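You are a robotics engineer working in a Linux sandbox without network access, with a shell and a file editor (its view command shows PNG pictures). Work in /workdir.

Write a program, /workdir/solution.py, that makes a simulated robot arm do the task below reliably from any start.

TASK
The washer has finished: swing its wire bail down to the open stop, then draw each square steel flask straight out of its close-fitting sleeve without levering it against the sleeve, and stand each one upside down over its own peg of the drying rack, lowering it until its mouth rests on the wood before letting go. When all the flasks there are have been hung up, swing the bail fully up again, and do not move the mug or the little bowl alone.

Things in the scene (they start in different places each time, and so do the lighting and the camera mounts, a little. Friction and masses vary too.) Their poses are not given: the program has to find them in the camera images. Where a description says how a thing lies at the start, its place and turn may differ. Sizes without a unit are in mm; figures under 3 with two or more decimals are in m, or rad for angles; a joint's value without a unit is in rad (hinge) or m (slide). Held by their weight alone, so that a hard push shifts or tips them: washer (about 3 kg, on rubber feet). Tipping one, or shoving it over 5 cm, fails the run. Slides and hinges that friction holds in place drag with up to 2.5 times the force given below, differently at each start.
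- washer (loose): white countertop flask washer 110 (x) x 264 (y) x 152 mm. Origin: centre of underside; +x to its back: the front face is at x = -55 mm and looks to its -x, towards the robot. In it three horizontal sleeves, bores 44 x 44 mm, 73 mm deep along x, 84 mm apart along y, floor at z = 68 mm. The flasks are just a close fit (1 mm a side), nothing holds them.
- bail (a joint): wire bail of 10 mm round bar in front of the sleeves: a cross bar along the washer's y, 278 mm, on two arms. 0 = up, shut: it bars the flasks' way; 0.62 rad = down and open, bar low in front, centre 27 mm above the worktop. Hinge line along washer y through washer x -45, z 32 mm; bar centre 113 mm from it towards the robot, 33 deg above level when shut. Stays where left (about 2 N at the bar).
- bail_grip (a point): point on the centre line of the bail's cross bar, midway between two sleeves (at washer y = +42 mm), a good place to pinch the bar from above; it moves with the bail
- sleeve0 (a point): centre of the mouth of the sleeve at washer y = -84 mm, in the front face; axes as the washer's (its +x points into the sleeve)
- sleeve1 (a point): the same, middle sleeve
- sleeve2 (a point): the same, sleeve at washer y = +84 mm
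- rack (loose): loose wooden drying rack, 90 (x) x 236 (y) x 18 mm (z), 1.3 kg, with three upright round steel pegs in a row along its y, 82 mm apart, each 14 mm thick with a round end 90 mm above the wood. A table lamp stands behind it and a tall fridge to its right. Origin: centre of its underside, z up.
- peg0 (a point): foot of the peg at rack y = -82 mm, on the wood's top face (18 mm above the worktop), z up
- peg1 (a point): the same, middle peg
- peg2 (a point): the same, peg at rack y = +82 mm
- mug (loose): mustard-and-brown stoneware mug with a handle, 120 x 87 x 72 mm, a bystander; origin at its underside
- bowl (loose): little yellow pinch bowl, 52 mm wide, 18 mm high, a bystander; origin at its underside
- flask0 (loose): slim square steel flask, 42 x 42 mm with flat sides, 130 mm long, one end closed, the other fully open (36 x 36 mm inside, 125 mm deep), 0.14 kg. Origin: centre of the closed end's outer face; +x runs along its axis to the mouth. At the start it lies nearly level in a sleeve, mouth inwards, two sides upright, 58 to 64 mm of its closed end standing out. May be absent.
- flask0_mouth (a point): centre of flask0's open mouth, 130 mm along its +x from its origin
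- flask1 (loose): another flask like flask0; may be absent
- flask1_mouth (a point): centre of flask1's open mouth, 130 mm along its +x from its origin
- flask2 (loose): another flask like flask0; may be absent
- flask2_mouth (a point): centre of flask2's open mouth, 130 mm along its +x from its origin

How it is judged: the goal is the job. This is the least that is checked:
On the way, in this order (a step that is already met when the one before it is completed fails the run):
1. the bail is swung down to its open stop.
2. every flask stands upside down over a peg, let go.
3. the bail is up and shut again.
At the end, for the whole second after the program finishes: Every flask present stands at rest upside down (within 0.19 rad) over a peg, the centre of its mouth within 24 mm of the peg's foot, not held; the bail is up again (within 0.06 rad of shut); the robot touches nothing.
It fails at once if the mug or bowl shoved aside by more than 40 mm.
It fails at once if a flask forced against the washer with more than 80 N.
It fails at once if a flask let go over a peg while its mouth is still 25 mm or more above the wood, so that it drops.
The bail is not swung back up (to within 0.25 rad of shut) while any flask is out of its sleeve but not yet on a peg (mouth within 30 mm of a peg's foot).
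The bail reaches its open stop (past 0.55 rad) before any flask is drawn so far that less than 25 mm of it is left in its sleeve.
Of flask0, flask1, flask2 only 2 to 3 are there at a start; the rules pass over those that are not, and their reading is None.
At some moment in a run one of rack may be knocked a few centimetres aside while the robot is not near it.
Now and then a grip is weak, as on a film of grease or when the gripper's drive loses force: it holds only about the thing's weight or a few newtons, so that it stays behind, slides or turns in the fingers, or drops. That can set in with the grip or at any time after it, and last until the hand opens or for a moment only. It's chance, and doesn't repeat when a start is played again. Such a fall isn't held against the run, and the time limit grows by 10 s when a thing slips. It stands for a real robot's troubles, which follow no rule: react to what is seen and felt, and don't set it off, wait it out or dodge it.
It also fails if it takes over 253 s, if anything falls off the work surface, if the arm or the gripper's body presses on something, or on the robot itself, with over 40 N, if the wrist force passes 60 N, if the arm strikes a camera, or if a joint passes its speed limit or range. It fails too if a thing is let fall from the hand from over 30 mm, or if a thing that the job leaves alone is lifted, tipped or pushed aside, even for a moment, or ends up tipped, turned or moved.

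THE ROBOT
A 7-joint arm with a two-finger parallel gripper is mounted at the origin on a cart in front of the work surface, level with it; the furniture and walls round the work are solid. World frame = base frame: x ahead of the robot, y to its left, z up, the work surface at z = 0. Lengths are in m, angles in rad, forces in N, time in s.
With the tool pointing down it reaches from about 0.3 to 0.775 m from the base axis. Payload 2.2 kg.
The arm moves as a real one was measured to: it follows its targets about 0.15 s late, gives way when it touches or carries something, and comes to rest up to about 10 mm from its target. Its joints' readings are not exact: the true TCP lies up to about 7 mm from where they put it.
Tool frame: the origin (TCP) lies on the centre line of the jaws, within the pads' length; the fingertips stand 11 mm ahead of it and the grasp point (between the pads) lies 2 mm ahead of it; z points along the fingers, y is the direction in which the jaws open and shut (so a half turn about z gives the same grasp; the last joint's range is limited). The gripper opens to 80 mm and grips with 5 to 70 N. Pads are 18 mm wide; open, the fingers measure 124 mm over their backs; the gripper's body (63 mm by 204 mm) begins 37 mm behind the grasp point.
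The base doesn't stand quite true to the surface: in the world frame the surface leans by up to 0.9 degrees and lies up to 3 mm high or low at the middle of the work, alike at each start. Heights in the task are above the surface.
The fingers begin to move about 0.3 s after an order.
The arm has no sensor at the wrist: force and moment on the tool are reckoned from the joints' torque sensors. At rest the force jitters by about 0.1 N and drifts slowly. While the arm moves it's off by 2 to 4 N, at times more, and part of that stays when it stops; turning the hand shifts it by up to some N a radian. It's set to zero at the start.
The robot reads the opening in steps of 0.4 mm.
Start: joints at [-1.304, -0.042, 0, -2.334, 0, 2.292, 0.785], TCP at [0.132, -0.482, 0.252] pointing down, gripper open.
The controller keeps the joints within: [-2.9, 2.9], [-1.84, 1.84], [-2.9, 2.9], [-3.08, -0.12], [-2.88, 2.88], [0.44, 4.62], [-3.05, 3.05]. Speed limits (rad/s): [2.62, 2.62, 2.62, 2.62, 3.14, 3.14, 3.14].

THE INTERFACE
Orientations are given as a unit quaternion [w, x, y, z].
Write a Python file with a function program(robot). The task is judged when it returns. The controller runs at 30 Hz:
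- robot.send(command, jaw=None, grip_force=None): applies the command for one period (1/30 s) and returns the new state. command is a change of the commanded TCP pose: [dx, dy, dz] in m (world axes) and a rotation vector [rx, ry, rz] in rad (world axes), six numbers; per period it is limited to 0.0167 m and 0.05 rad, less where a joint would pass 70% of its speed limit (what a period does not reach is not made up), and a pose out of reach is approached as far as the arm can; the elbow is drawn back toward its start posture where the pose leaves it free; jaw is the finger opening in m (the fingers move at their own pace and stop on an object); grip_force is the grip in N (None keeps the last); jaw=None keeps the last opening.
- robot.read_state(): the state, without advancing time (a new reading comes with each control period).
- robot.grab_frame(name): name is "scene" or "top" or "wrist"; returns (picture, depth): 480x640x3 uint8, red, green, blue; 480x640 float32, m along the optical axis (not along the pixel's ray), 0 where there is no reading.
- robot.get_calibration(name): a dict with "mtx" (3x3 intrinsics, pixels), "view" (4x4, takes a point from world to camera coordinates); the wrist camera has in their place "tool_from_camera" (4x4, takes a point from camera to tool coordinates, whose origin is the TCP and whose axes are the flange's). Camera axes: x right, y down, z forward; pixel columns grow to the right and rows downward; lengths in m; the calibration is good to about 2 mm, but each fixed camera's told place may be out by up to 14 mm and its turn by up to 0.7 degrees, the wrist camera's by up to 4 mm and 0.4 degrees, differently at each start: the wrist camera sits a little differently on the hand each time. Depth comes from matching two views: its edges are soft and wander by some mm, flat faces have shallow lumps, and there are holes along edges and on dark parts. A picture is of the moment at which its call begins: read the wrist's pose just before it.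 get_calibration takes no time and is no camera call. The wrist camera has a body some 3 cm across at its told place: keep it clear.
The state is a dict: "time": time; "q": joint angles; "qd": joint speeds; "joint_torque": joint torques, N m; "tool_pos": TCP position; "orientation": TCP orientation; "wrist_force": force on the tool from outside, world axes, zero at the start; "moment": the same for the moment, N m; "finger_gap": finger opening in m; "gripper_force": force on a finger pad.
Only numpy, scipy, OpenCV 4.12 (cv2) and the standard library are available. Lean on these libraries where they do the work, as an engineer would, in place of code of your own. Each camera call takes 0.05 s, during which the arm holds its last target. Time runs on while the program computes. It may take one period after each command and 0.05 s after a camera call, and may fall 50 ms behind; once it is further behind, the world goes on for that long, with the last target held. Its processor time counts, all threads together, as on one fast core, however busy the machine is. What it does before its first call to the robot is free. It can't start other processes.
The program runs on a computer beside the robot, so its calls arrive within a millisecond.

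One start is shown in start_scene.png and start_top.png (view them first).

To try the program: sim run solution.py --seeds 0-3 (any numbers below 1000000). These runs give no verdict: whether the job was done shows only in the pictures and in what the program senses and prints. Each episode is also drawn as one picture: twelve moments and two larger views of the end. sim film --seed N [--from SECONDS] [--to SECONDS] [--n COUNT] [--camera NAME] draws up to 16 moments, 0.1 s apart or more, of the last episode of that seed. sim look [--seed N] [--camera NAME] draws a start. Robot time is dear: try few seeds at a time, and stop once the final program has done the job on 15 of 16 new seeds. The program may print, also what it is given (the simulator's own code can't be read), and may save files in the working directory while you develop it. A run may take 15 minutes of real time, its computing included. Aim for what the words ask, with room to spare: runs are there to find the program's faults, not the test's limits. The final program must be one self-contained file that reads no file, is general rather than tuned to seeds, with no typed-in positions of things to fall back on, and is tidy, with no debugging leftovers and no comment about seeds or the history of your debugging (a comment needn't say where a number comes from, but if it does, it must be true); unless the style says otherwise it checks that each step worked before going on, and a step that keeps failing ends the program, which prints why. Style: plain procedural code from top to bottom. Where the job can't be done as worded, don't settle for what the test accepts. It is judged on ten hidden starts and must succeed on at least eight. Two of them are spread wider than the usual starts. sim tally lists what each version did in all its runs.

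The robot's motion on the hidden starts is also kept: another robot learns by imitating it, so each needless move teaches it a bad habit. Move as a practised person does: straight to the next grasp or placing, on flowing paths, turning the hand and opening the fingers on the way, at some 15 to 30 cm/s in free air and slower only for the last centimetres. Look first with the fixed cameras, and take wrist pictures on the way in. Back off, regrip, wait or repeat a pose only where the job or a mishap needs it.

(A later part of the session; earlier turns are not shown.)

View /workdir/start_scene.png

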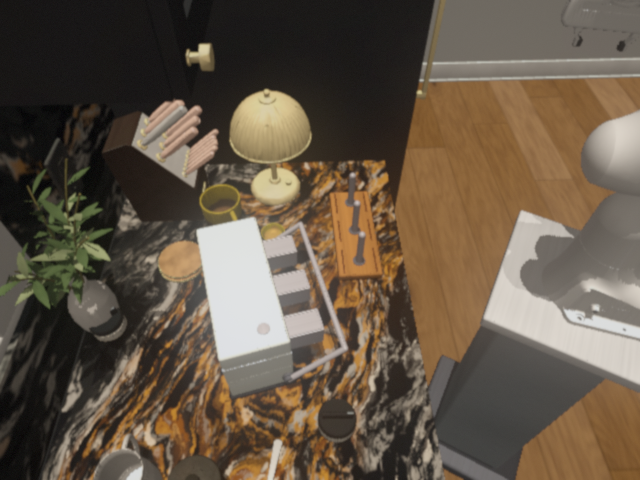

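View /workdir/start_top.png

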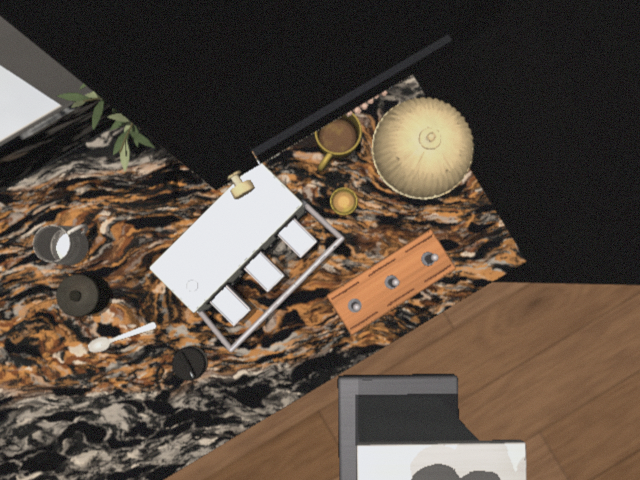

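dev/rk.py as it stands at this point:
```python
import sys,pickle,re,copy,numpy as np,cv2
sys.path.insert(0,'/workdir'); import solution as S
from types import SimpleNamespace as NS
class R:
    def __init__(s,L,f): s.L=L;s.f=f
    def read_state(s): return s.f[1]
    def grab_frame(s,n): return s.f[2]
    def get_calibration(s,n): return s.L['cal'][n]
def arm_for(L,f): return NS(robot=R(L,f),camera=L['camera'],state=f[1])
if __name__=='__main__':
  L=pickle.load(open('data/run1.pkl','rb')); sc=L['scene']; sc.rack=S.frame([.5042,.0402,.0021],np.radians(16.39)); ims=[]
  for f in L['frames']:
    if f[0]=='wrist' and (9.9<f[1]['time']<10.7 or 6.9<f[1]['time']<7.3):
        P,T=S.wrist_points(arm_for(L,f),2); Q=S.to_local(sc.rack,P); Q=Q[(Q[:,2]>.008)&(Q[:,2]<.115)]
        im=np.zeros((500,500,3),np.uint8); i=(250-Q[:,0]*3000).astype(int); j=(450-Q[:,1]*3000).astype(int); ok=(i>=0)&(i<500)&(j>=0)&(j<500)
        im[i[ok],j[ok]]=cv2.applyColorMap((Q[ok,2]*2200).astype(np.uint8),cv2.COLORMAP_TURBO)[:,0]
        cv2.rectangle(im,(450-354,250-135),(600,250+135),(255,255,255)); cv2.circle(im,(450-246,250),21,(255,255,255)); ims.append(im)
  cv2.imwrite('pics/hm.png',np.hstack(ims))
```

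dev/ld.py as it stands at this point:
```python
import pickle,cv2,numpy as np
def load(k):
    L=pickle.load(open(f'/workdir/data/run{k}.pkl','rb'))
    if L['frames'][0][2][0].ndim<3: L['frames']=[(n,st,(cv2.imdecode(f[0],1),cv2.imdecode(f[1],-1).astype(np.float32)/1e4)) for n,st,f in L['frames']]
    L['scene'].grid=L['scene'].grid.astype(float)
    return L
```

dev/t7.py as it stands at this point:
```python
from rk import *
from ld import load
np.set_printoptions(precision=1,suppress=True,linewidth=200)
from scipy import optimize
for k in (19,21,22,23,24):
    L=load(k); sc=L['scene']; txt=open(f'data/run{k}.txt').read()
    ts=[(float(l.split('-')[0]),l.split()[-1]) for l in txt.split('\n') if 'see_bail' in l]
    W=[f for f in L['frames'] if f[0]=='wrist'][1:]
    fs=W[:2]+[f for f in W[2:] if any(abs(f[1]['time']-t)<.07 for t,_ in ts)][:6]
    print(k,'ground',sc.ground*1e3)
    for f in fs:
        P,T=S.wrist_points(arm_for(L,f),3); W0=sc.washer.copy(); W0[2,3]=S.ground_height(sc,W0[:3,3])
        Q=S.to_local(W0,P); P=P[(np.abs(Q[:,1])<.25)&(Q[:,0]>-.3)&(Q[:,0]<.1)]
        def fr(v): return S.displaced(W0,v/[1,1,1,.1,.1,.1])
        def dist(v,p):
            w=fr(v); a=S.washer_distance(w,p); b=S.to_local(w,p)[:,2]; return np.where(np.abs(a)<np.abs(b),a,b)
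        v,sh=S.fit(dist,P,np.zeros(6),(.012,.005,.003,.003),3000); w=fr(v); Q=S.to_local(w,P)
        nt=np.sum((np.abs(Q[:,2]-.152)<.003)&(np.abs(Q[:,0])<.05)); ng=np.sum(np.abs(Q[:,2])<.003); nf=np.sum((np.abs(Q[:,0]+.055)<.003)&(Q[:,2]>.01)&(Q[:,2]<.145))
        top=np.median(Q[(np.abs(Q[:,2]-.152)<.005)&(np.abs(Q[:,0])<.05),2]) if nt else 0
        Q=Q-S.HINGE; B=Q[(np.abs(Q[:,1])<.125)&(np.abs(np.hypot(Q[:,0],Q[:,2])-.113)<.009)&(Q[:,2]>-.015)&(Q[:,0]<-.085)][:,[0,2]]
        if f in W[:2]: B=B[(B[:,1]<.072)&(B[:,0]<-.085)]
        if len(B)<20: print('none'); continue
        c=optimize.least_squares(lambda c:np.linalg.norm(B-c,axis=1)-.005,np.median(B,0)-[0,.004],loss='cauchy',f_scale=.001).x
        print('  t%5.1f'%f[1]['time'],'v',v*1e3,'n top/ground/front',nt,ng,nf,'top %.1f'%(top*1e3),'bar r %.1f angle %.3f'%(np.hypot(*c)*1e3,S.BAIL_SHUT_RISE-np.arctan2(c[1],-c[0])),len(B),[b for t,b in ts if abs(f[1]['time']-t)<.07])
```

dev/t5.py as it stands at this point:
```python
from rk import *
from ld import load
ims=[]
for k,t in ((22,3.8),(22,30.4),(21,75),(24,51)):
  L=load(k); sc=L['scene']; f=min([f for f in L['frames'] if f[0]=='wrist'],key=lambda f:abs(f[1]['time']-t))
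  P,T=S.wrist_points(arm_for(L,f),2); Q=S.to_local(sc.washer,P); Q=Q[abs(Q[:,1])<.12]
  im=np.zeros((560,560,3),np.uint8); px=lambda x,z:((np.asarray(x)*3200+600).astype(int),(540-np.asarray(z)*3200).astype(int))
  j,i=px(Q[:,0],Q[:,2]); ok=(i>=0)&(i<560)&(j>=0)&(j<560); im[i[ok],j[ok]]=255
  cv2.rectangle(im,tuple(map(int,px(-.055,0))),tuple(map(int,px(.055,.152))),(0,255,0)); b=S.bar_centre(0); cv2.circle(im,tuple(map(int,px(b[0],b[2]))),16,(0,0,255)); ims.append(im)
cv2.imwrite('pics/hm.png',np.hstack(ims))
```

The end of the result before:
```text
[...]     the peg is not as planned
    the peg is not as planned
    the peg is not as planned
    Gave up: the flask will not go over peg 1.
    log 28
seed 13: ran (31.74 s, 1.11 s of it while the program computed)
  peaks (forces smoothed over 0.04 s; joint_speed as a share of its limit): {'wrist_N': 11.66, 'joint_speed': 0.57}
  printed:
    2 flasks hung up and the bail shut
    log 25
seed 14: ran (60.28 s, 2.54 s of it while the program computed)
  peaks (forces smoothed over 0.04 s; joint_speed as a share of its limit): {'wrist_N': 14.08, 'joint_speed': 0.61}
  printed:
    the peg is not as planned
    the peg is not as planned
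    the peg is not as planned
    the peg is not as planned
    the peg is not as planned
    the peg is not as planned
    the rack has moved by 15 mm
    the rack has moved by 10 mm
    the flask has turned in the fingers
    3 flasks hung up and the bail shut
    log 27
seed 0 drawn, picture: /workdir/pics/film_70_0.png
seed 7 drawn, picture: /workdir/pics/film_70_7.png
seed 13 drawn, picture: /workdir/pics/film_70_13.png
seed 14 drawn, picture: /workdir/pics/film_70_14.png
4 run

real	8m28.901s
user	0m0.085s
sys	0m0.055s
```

```bash
cd /workdir && for k in 26 27 28; do echo == $k; grep -vE "see_held|see_sleeve" data/run$k.txt | head -90; done
```

```text
== 26
  0.0-  0.0 w  4 start_arm [5ms] 
  0.0-  0.0 w 19 survey [1376ms] W 514.5 385.0 0.0 y54.75 R 467.4 143.4 0.0 y49.86 [0, 1, 2]
  3.8-  3.8 w 36 see_washer [71ms] True 518.7 385.0 1.9 y55.77
  3.8-  3.8 w 36 see_rack [10ms] True 477.2 143.1 0.5 y52.38
  4.1-  4.1 w 39 see_washer [48ms] True 519.5 384.7 2.1 y55.36
  5.8-  5.8 w 48 see_bail [23ms] True 0.620
  0.0-  5.8 w 48 open_bail [1608ms] True
  5.8-  5.8 w 49 choose_peg [175ms] 0
  5.8-  5.8 w 49 plan_grasp [524ms] lean 20 cost 9.3
  7.2-  7.2 w 56 see_washer [48ms] True 518.5 383.8 1.4 y55.88
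  5.8-  8.1 w 59 reach_for_flask [1079ms] miss [ 4.  2. -1.  2. -8. 16.]
  8.4-  8.4 w 64 check_rack [108ms] True 477.2 143.1 0.5 y52.38
  8.4-  8.4 w 64 plan_carry [434ms] peg 0 yaw 112 cost 7.0
 10.4- 10.4 w 79 see_rack [7ms] True 478.5 142.4 1.1 y52.38
 10.8- 10.8 w 84 see_rack [5ms] True 477.5 142.1 0.9 y52.63
 11.1- 11.1 w 87 see_rack [7ms] True 478.3 141.5 -0.0 y52.77
 11.9- 11.9 w 94 see_rack [9ms] True 478.3 141.5 -0.0 y52.77
  8.8- 12.2 w 95 carry [1102ms] arrived
 13.7- 13.7 w107 peg_outside [48ms] False
 13.7- 13.7 w110 check_rack [120ms] True 478.3 141.5 -0.0 y52.77
 12.2- 13.7 w110 lower_onto_peg [495ms] True h 0.1 F [-3.8 -8.7  6.8]
  8.1- 13.7 w110 hang_flask [2234ms] True
 13.8- 13.8 w110 choose_peg [77ms] 1
 13.8- 13.8 w111 plan_grasp [566ms] lean 20 cost 10.9
 17.0- 17.0 w130 see_washer [62ms] True 518.5 385.8 2.1 y55.84
 13.8- 17.7 w133 reach_for_flask [1503ms] miss [ 4.  1. -2.  7. -0. -1.]
 17.9- 17.9 w138 check_rack [147ms] True 478.3 141.5 -0.0 y52.77
 17.9- 17.9 w138 plan_carry [451ms] peg 1 yaw 111 cost 7.0
 19.9- 19.9 w157 see_rack [8ms] True 477.4 143.4 0.2 y52.77
 20.4- 20.4 w161 see_rack [4ms] True 477.9 143.5 0.7 y52.77
 20.7- 20.7 w164 see_rack [4ms] True 477.7 143.2 1.1 y52.77
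 21.5- 21.5 w169 see_rack [8ms] True 477.7 143.2 1.1 y52.77
 18.3- 21.8 w170 carry [1086ms] arrived
 23.4- 23.4 w177 peg_outside [45ms] True
 21.8- 23.4 w177 lower_onto_peg [327ms] False h -1.7 F [-4.3 -8.2  4.6]
 23.5- 23.5 w180 check_rack [116ms] True 477.7 143.2 1.1 y52.77
 23.5- 23.5 w180 plan_carry [532ms] peg 1 yaw 111 cost 7.1
 24.1- 24.1 w184 see_rack [4ms] True 477.7 143.2 1.1 y52.77
 25.5- 25.5 w190 see_rack [4ms] True 476.9 141.9 -0.1 y52.77
 25.7- 25.7 w192 see_rack [4ms] True 477.1 142.2 0.0 y52.77
 26.2- 26.2 w197 see_rack [4ms] True 477.1 142.2 0.0 y52.77
 23.5- 26.5 w197 carry [820ms] arrived
 28.0- 28.0 w205 peg_outside [44ms] True
 26.5- 28.0 w205 lower_onto_peg [340ms] False h -0.7 F [-7.1 -8.3  6.9]
 28.2- 28.2 w208 check_rack [120ms] True 477.1 142.2 0.0 y52.77
 28.2- 28.2 w209 plan_carry [609ms] peg 1 yaw 111 cost 6.9
 28.8- 28.8 w213 see_rack [8ms] True 477.1 142.2 0.0 y52.77
 30.2- 30.2 w220 see_rack [4ms] True 477.3 142.1 0.1 y52.77
 30.4- 30.4 w223 see_rack [4ms] True 476.8 142.5 0.2 y52.77
 30.9- 30.9 w226 see_rack [7ms] True 476.8 142.5 0.2 y52.77
 28.2- 31.1 w228 carry [910ms] arrived
 32.6- 32.6 w235 peg_outside [41ms] True
 31.1- 32.6 w235 lower_onto_peg [334ms] False h -0.7 F [ -5.3 -10.9   7.5]
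 32.8- 32.8 w238 check_rack [122ms] True 476.8 142.5 0.2 y52.77
 32.8- 32.8 w239 plan_carry [614ms] peg 1 yaw 111 cost 6.9
 33.4- 33.4 w243 see_rack [4ms] True 476.8 142.5 0.2 y52.77
 34.8- 34.8 w250 see_rack [4ms] True 477.2 142.4 -0.2 y52.77
 35.0- 35.0 w253 see_rack [6ms] True 477.1 142.2 0.0 y52.77
 35.5- 35.5 w258 see_rack [8ms] True 477.1 142.2 0.0 y52.77
 32.8- 35.8 w259 carry [908ms] arrived
 37.3- 37.3 w269 peg_outside [44ms] True
 35.8- 37.3 w269 lower_onto_peg [362ms] False h -0.5 F [ -3.7 -11.    7.8]
 37.4- 37.4 w272 check_rack [138ms] True 477.1 142.2 0.0 y52.77
 37.4- 37.4 w273 plan_carry [624ms] peg 1 yaw 111 cost 6.9
 38.1- 38.1 w278 see_rack [6ms] True 477.1 142.2 0.0 y52.77
 39.4- 39.4 w285 see_rack [4ms] True 477.4 142.2 -0.1 y52.77
 39.6- 39.6 w288 see_rack [5ms] True 476.9 142.4 0.0 y52.77
 40.1- 40.1 w292 see_rack [5ms] True 476.9 142.4 0.0 y52.77
 37.4- 40.4 w294 carry [927ms] arrived
 41.9- 41.9 w302 peg_outside [44ms] True
 40.4- 41.9 w302 lower_onto_peg [372ms] False h -0.6 F [-3.7 -8.8  6.4]
 42.0- 42.0 w306 check_rack [138ms] True 476.9 142.4 0.0 y52.77
 42.0- 42.0 w307 plan_carry [616ms] peg 1 yaw 110 cost 6.9
 42.7- 42.7 w312 see_rack [3ms] True 476.9 142.4 0.0 y52.77
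 44.0- 44.0 w319 see_rack [4ms] False 485.3 115.1 -0.1 y52.77
 42.0- 44.0 w319 carry [624ms] rack
 44.2- 44.2 w322 check_rack [129ms] True 485.3 115.1 -0.1 y52.77
 44.2- 44.2 w323 plan_carry [642ms] peg 1 yaw 110 cost 4.7
 44.4- 44.4 w326 see_rack [8ms] True 486.0 114.7 0.1 y52.77
 44.7- 44.7 w330 see_rack [4ms] True 485.6 114.6 0.1 y52.77
 45.2- 45.2 w334 see_rack [5ms] True 485.5 114.9 0.2 y52.77
 45.6- 45.6 w337 see_rack [4ms] True 485.5 114.9 0.2 y52.77
 44.2- 45.9 w338 carry [729ms] arrived
 47.4- 47.4 w347 peg_outside [51ms] True
 45.9- 47.4 w347 lower_onto_peg [373ms] False h -0.6 F [-6.4 -8.3  8.7]
 47.5- 47.5 w350 check_rack [142ms] True 485.5 114.9 0.2 y52.77
 47.5- 47.5 w351 plan_carry [677ms] peg 1 yaw 110 cost 6.9
 48.2- 48.2 w355 see_rack [8ms] True 485.5 114.9 0.2 y52.77
 49.5- 49.5 w362 see_rack [4ms] True 485.6 114.4 -0.1 y52.77
 49.8- 49.8 w365 see_rack [4ms] True 485.0 114.9 0.2 y52.77
== 27
  0.0-  0.0 w  5 start_arm [5ms] 
  0.0-  0.0 w 17 survey [1441ms] W 462.3 357.2 0.0 y48.67 R 487.8 110.8 0.0 y-63.44 [0, 1, 2]
  3.6-  3.6 w 32 see_washer [78ms] True 469.2 346.0 3.1 y48.63
  3.6-  3.6 w 32 see_rack [4ms] True 494.7 101.6 2.8 y-63.44
  3.9-  3.9 w 36 see_washer [44ms] True 469.0 346.0 2.6 y48.62
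  6.0-  6.0 w 45 see_bail [24ms] True 0.620
  0.0-  6.0 w 45 open_bail [1664ms] True
  6.0-  6.0 w 46 choose_peg [190ms] 2
  6.0-  6.0 w 46 plan_grasp [544ms] lean 25 cost 21.4
  7.9-  7.9 w 56 see_washer [51ms] True 468.7 345.2 1.6 y48.83
  6.0-  8.6 w 59 reach_for_flask [1135ms] miss [ 2. -0.  1. 15.  0. -4.]
  8.9-  8.9 w 64 check_rack [127ms] True 494.7 101.6 2.8 y-63.44
  8.9-  8.9 w 65 plan_carry [583ms] peg 2 yaw -142 cost 17.6
 10.8- 10.8 w 78 see_rack [4ms] True 494.7 100.0 1.6 y-63.41
 11.4- 11.4 w 82 see_rack [8ms] True 496.1 101.2 2.1 y-63.59
 11.8- 11.8 w 87 see_rack [5ms] True 497.4 98.9 1.1 y-64.36
 13.9- 13.9 w101 see_rack [4ms] True 497.4 98.9 1.1 y-64.36
  9.2- 14.2 w103 carry [1412ms] arrived
 14.2- 15.2 w108 lower_onto_peg [195ms] False h 16.4 F [-7.9  1.  -0.8]
 15.3- 15.3 w113 check_rack [131ms] True 497.4 98.9 1.1 y-64.36
 15.3- 15.3 w114 plan_carry [641ms] peg 2 yaw -149 cost 25.8
 15.7- 15.7 w119 see_rack [4ms] True 497.4 98.9 1.1 y-64.36
 15.9- 15.9 w121 see_rack [9ms] True 497.4 98.9 1.1 y-64.36
 16.1- 16.1 w124 see_rack [4ms] True 497.4 98.9 1.1 y-64.36
 16.8- 16.8 w129 see_rack [8ms] True 497.4 98.9 1.1 y-64.36
 15.3- 17.1 w130 carry [627ms] arrived
 18.6- 18.6 w142 peg_outside [42ms] True
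 17.1- 18.6 w142 lower_onto_peg [354ms] False h 1.7 F [-2.1  0.3  3.3]
 18.7- 18.7 w146 check_rack [118ms] True 497.4 98.9 1.1 y-64.36
 18.7- 18.7 w146 plan_carry [528ms] peg 2 yaw -149 cost 25.9
 19.2- 19.2 w151 see_rack [8ms] False 497.4 98.9 1.1 y-64.36
 18.7- 19.2 w151 carry [236ms] rack
 19.4- 19.4 w154 check_rack [108ms] True 497.4 98.9 1.1 y-64.36
 19.4- 19.4 w155 plan_carry [542ms] peg 2 yaw -149 cost 25.1
 19.8- 19.8 w159 see_rack [6ms] True 497.4 98.9 1.1 y-64.36
 20.0- 20.0 w162 see_rack [8ms] True 497.4 98.9 1.1 y-64.36
 20.1- 20.1 w165 see_rack [4ms] True 497.4 98.9 1.1 y-64.36
 20.8- 20.8 w171 see_rack [8ms] True 497.4 98.9 1.1 y-64.36
 19.4- 21.1 w171 carry [686ms] arrived
 21.1- 21.5 w173 lower_onto_peg [57ms] False h 90.6 F [-2.   0.7  3.6]
 21.6- 21.6 w176 check_rack [126ms] True 497.4 98.9 1.1 y-64.36
 21.6- 21.6 w176 plan_carry [516ms] peg 2 yaw -149 cost 34.4
 22.4- 22.4 w182 see_rack [8ms] True 497.4 98.9 1.1 y-64.36
 22.5- 22.5 w185 see_rack [4ms] True 497.4 98.9 1.1 y-64.36
 21.6- 22.8 w186 carry [407ms] arrived
 22.8- 23.1 w187 lower_onto_peg [62ms] False h 90.3 F [-5.9  2.9  8.7]
 23.2- 23.2 w190 check_rack [106ms] True 497.4 98.9 1.1 y-64.36
 23.2- 23.2 w190 plan_carry [498ms] peg 2 yaw -142 cost 21.7
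 24.0- 24.0 w195 see_rack [4ms] True 497.4 98.9 1.1 y-64.36
 24.1- 24.1 w197 see_rack [4ms] True 497.4 98.9 1.1 y-64.36
 23.2- 24.4 w198 carry [380ms] arrived
 24.4- 24.8 w199 lower_onto_peg [56ms] False h 90.4 F [-3.   1.4  2.4]
 24.9- 24.9 w202 check_rack [114ms] False 497.8 83.8 1.1 y-64.67
 24.9- 24.9 w203 plan_carry [544ms] peg 2 yaw -145 cost 85.9
 25.7- 25.7 w208 see_rack [4ms] True 497.8 83.8 1.1 y-64.67
 25.8- 25.8 w211 see_rack [4ms] True 497.8 83.8 1.1 y-64.67
 24.9- 26.1 w211 carry [391ms] arrived
 27.6- 27.6 w219 peg_outside [41ms] False
 27.6- 27.6 w221 check_rack [114ms] True 497.8 83.8 1.1 y-64.67
 26.1- 27.6 w221 lower_onto_peg [444ms] True h 1.1 F [ 0.8  1.6 -0.6]
  8.6- 27.6 w221 hang_flask [10181ms] True
 27.8- 27.8 w221 choose_peg [59ms] 1
 27.8- 27.8 w222 plan_grasp [529ms] lean 10 cost 13.8
 32.5- 32.5 w242 see_washer [54ms] True 470.5 347.0 2.5 y48.03
 27.8- 33.1 w244 reach_for_flask [1693ms] miss [-0.  0. -0.  1.  1. 11.]
 33.4- 33.4 w248 check_rack [119ms] False 505.4 77.0 1.1 y-60.89
 33.4- 33.4 w248 plan_carry [457ms] peg 1 yaw 136 cost 7.2
 35.4- 35.4 w262 see_rack [4ms] True 505.4 77.0 1.1 y-60.89
 36.2- 36.2 w268 see_rack [4ms] True 507.6 76.6 2.0 y-58.74
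 36.4- 36.4 w270 see_rack [6ms] True 507.5 77.3 2.3 y-58.44
 37.3- 37.3 w277 see_rack [8ms] True 507.5 77.3 2.3 y-58.44
 33.7- 37.6 w277 carry [1182ms] arrived
 39.2- 39.2 w286 peg_outside [47ms] False
 39.2- 39.2 w289 check_rack [118ms] True 507.5 77.3 2.3 y-58.44
 37.6- 39.2 w289 lower_onto_peg [486ms] True h -2.8 F [-0.1  0.8  1.5]
 33.1- 39.2 w289 hang_flask [2337ms] True
 39.3- 39.3 w290 choose_peg [2ms] 0
 39.3- 39.3 w291 plan_grasp [596ms] lean 10 cost 11.8
 42.7- 42.7 w308 see_washer [39ms] True 468.5 348.2 2.7 y48.56
 39.3- 43.4 w311 reach_for_flask [1558ms] miss [  2.  -0.  -0.   1.   1. -15.]
 43.7- 43.7 w314 check_rack [132ms] True 507.5 77.3 2.3 y-58.44
 43.7- 43.7 w315 plan_carry [492ms] peg 0 yaw 129 cost 7.4
 45.6- 45.6 w324 see_rack [0ms] True 507.5 77.3 2.3 y-58.44
 46.6- 46.6 w343 see_rack [4ms] True 507.2 77.4 1.3 y-58.44
 44.0- 46.6 w343 carry [796ms] turned
 46.7- 46.7 w344 plan_carry [443ms] peg 0 yaw 123 cost 3.7
 47.3- 47.3 w348 see_rack [3ms] True 507.3 77.8 1.3 y-58.44
 47.7- 47.7 w352 see_rack [1ms] True 507.2 77.1 1.8 y-58.44
 47.9- 47.9 w354 see_rack [4ms] True 507.3 77.3 1.6 y-58.44
 48.3- 48.3 w358 see_rack [0ms] True 507.3 77.3 1.6 y-58.44
== 28
  0.0-  0.0 w  4 start_arm [5ms] 
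  0.0-  0.0 w 19 survey [1208ms] W 547.6 319.9 0.0 y5.54 R 483.9 35.4 0.0 y52.48 [0, 1, 2]
  3.8-  3.8 w 36 see_washer [60ms] True 554.9 319.6 3.3 y6.52
  3.8-  3.8 w 36 see_rack [8ms] True 487.2 31.5 2.1 y51.86
  4.1-  4.1 w 39 see_washer [40ms] True 555.0 319.4 3.1 y6.54
  6.0-  6.0 w 51 see_bail [20ms] True 0.620
  0.0-  6.0 w 51 open_bail [1692ms] True
  6.0-  6.0 w 52 choose_peg [193ms] 0
  6.0-  6.0 w 53 plan_grasp [580ms] lean 25 cost 13.7
  7.7-  7.7 w 61 see_washer [50ms] True 553.8 318.5 2.1 y6.59
  6.0-  8.4 w 65 reach_for_flask [1135ms] miss [ 4.  3. -2.  8. -3. -4.]
  8.7-  8.7 w 70 check_rack [116ms] True 487.2 31.5 2.1 y51.86
  8.7-  8.7 w 71 plan_carry [442ms] peg 0 yaw -169 cost 11.3
 11.1- 11.1 w 91 see_rack [4ms] True 489.8 35.2 0.0 y51.86
 11.7- 11.7 w 98 see_rack [9ms] True 490.2 34.2 0.5 y51.86
 12.1- 12.1 w104 see_rack [4ms] True 490.1 34.4 -0.1 y51.86
 14.2- 14.2 w116 see_rack [8ms] True 490.1 34.4 -0.1 y51.86
  9.0- 14.5 w117 carry [1577ms] arrived
 16.0- 16.0 w127 peg_outside [45ms] True
 14.5- 16.0 w127 lower_onto_peg [349ms] False h 1.5 F [-6.1 -2.2  4.1]
 16.1- 16.1 w131 check_rack [120ms] False 453.0 37.2 -0.1 y53.14
 16.1- 16.1 w132 plan_carry [556ms] peg 0 yaw -161 cost 14.3
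 16.8- 16.8 w138 see_rack [8ms] True 453.0 37.2 -0.1 y53.14
 17.6- 17.6 w144 see_rack [4ms] True 453.0 37.2 -0.1 y53.14
 16.1- 17.9 w145 carry [537ms] arrived
 19.4- 19.4 w154 peg_outside [41ms] False
 19.4- 19.4 w158 check_rack [123ms] True 453.0 37.2 -0.1 y53.14
 17.9- 19.4 w158 lower_onto_peg [494ms] True h 0.6 F [-3.6 -2.9  0.6]
  8.4- 19.4 w158 hang_flask [4307ms] True
 19.5- 19.5 w158 choose_peg [61ms] 1
 19.5- 19.5 w159 plan_grasp [549ms] lean 25 cost 11.9
 23.9- 23.9 w179 see_washer [46ms] True 554.7 319.2 2.7 y6.53
 19.5- 24.6 w181 reach_for_flask [1650ms] miss [ 2.  2. -2.  2. -3. -0.]
 24.8- 24.8 w185 check_rack [103ms] True 453.0 37.2 -0.1 y53.14
 24.8- 24.8 w185 plan_carry [412ms] peg 1 yaw 111 cost 6.8
 27.0- 27.0 w199 see_rack [4ms] True 453.0 37.2 -0.1 y53.14
 28.0- 28.0 w205 see_rack [0ms] True 454.1 45.1 0.5 y52.31
 28.2- 28.2 w208 see_rack [5ms] True 453.8 44.8 0.9 y52.31
 29.1- 29.1 w213 see_rack [8ms] True 453.8 44.8 0.9 y52.31
 25.2- 29.4 w213 carry [1131ms] arrived
 31.0- 31.0 w222 peg_outside [44ms] True
 29.4- 31.0 w222 lower_onto_peg [346ms] False h -2.3 F [-5.9 -0.7  0.7]
 31.1- 31.1 w227 check_rack [134ms] True 453.8 44.8 0.9 y52.31
 31.1- 31.1 w227 plan_carry [485ms] peg 1 yaw 111 cost 7.2
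 31.8- 31.8 w231 see_rack [8ms] True 453.8 44.8 0.9 y52.31
 33.1- 33.1 w239 see_rack [6ms] True 454.3 41.9 -0.1 y52.31
 33.3- 33.3 w242 see_rack [4ms] True 454.1 43.0 0.2 y52.31
 33.9- 33.9 w245 see_rack [8ms] True 454.1 43.0 0.2 y52.31
 31.1- 34.1 w246 carry [902ms] arrived
 35.7- 35.7 w257 peg_outside [48ms] True
 34.1- 35.7 w257 lower_onto_peg [376ms] False h -1.6 F [-7.1 -1.2  3.2]
 35.9- 35.9 w262 check_rack [145ms] True 454.1 43.0 0.2 y52.31
 35.9- 35.9 w262 plan_carry [549ms] peg 1 yaw 111 cost 7.1
 36.5- 36.5 w269 see_rack [8ms] True 454.1 43.0 0.2 y52.31
 37.8- 37.8 w278 see_rack [5ms] True 454.1 42.5 0.1 y52.31
 38.0- 38.0 w281 see_rack [4ms] True 454.8 43.3 0.2 y52.31
 38.6- 38.6 w286 see_rack [5ms] True 454.8 43.3 0.2 y52.31
 35.9- 38.9 w287 carry [988ms] arrived
 40.4- 40.4 w297 peg_outside [46ms] True
 38.9- 40.4 w297 lower_onto_peg [396ms] False h -1.5 F [-6.9 -0.8  2.4]
 40.6- 40.6 w301 check_rack [129ms] True 454.8 43.3 0.2 y52.31
 40.6- 40.6 w302 plan_carry [601ms] peg 1 yaw 111 cost 7.1
 41.2- 41.2 w308 see_rack [6ms] True 454.8 43.3 0.2 y52.31
 42.5- 42.5 w315 see_rack [4ms] True 454.0 42.4 0.1 y52.31
 42.8- 42.8 w318 see_rack [3ms] True 454.6 43.2 0.2 y52.31
 43.3- 43.3 w323 see_rack [5ms] True 454.6 43.2 0.2 y52.31
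 40.6- 43.6 w324 carry [931ms] arrived
 45.1- 45.1 w334 peg_outside [44ms] True
 43.6- 45.1 w334 lower_onto_peg [405ms] False h -1.6 F [-8.1 -1.8  1.8]
 45.2- 45.2 w338 check_rack [129ms] True 454.6 43.2 0.2 y52.31
 45.2- 45.2 w339 plan_carry [551ms] peg 1 yaw 110 cost 7.1
 45.9- 45.9 w344 see_rack [8ms] True 454.6 43.2 0.2 y52.31
 47.2- 47.2 w353 see_rack [6ms] True 454.2 42.3 -0.1 y52.31
 47.4- 47.4 w356 see_rack [8ms] True 454.2 43.4 0.1 y52.31
 48.0- 48.0 w360 see_rack [8ms] True 454.2 43.4 0.1 y52.31
 45.2- 48.2 w361 carry [995ms] arrived
 49.8- 49.8 w370 peg_outside [53ms] True
 48.2- 49.8 w370 lower_onto_peg [354ms] False h -1.5 F [-4.5 -0.5  3.6]
 49.9- 49.9 w375 check_rack [117ms] True 454.2 43.4 0.1 y52.31
 49.9- 49.9 w376 plan_carry [610ms] peg 1 yaw 110 cost 7.1
 50.6- 50.6 w381 see_rack [4ms] True 454.2 43.4 0.1 y52.31
 51.9- 51.9 w390 see_rack [6ms] True 454.3 42.2 -0.1 y52.31
 52.1- 52.1 w393 see_rack [8ms] True 454.6 43.5 0.1 y52.31
 52.6- 52.6 w397 see_rack [4ms] True 454.6 43.5 0.1 y52.31
 49.9- 52.9 w397 carry [1019ms] arrived
 54.5- 54.5 w404 peg_outside [64ms] True
 52.9- 54.5 w404 lower_onto_peg [391ms] False h -1.5 F [-7.7 -0.9  3.1]
 54.6- 54.6 w408 check_rack [120ms] True 454.6 43.5 0.1 y52.31
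 54.6- 54.6 w408 plan_carry [534ms] peg 1 yaw 118 cost 7.1
 55.3- 55.3 w412 see_rack [8ms] True 454.6 43.5 0.1 y52.31
```

```bash
cd /workdir && cat > dev/t9.py <<'E'
from rk import *
from ld import load
ims=[]
for k in eval(sys.argv[1]):
    L=load(k); sc=L['scene']; lines=open(f'data/run{k}.txt').read().split('\n'); n=0
    for l in lines:
        if 'see_held' in l and 'None' not in l: hold=np.array([float(v) for v in l.split()[-3:]])*[np.pi/180,1e-3,1e-3]
        if 'peg_outside' not in l: continue
        t=float(l.split('-')[0]); n+=1
        if n>3: break
        f=min([f for f in L['frames'] if f[0]=='wrist'],key=lambda f:abs(f[1]['time']-t))
        P,T=S.wrist_points(arm_for(L,f)); Q=S.to_local(T@S.in_hand(*hold),P); Q=Q[(Q[:,0]>.01)&(Q[:,0]<.15)]
        im=np.zeros((300,300,3),np.uint8); i=(150+Q[:,2]*1500).astype(int); j=(150+Q[:,1]*1500).astype(int); ok=(i>=0)&(i<300)&(j>=0)&(j<300)
        im[i[ok],j[ok]]=cv2.applyColorMap((Q[ok,0]*1700).astype(np.uint8),cv2.COLORMAP_TURBO)[:,0]
        cv2.rectangle(im,(150-32,150-32),(182,182),(255,255,255)); cv2.circle(im,(150,150),75,(90,90,90))
        a=cv2.resize(f[2][0][...,::-1],(400,300)); cv2.putText(a,'%d %.1f %s'%(k,t,l.split()[-1]),(5,20),0,.7,(0,255,0),2); ims.append(np.hstack([a,im]))
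while len(ims)%3: ims.append(ims[0]*0)
cv2.imwrite('pics/hm.png',np.vstack([np.hstack(ims[i:i+3]) for i in range(0,len(ims),3)]))
E
python3 dev/t9.py 26,27,28,25
```

View /workdir/pics/hm.png

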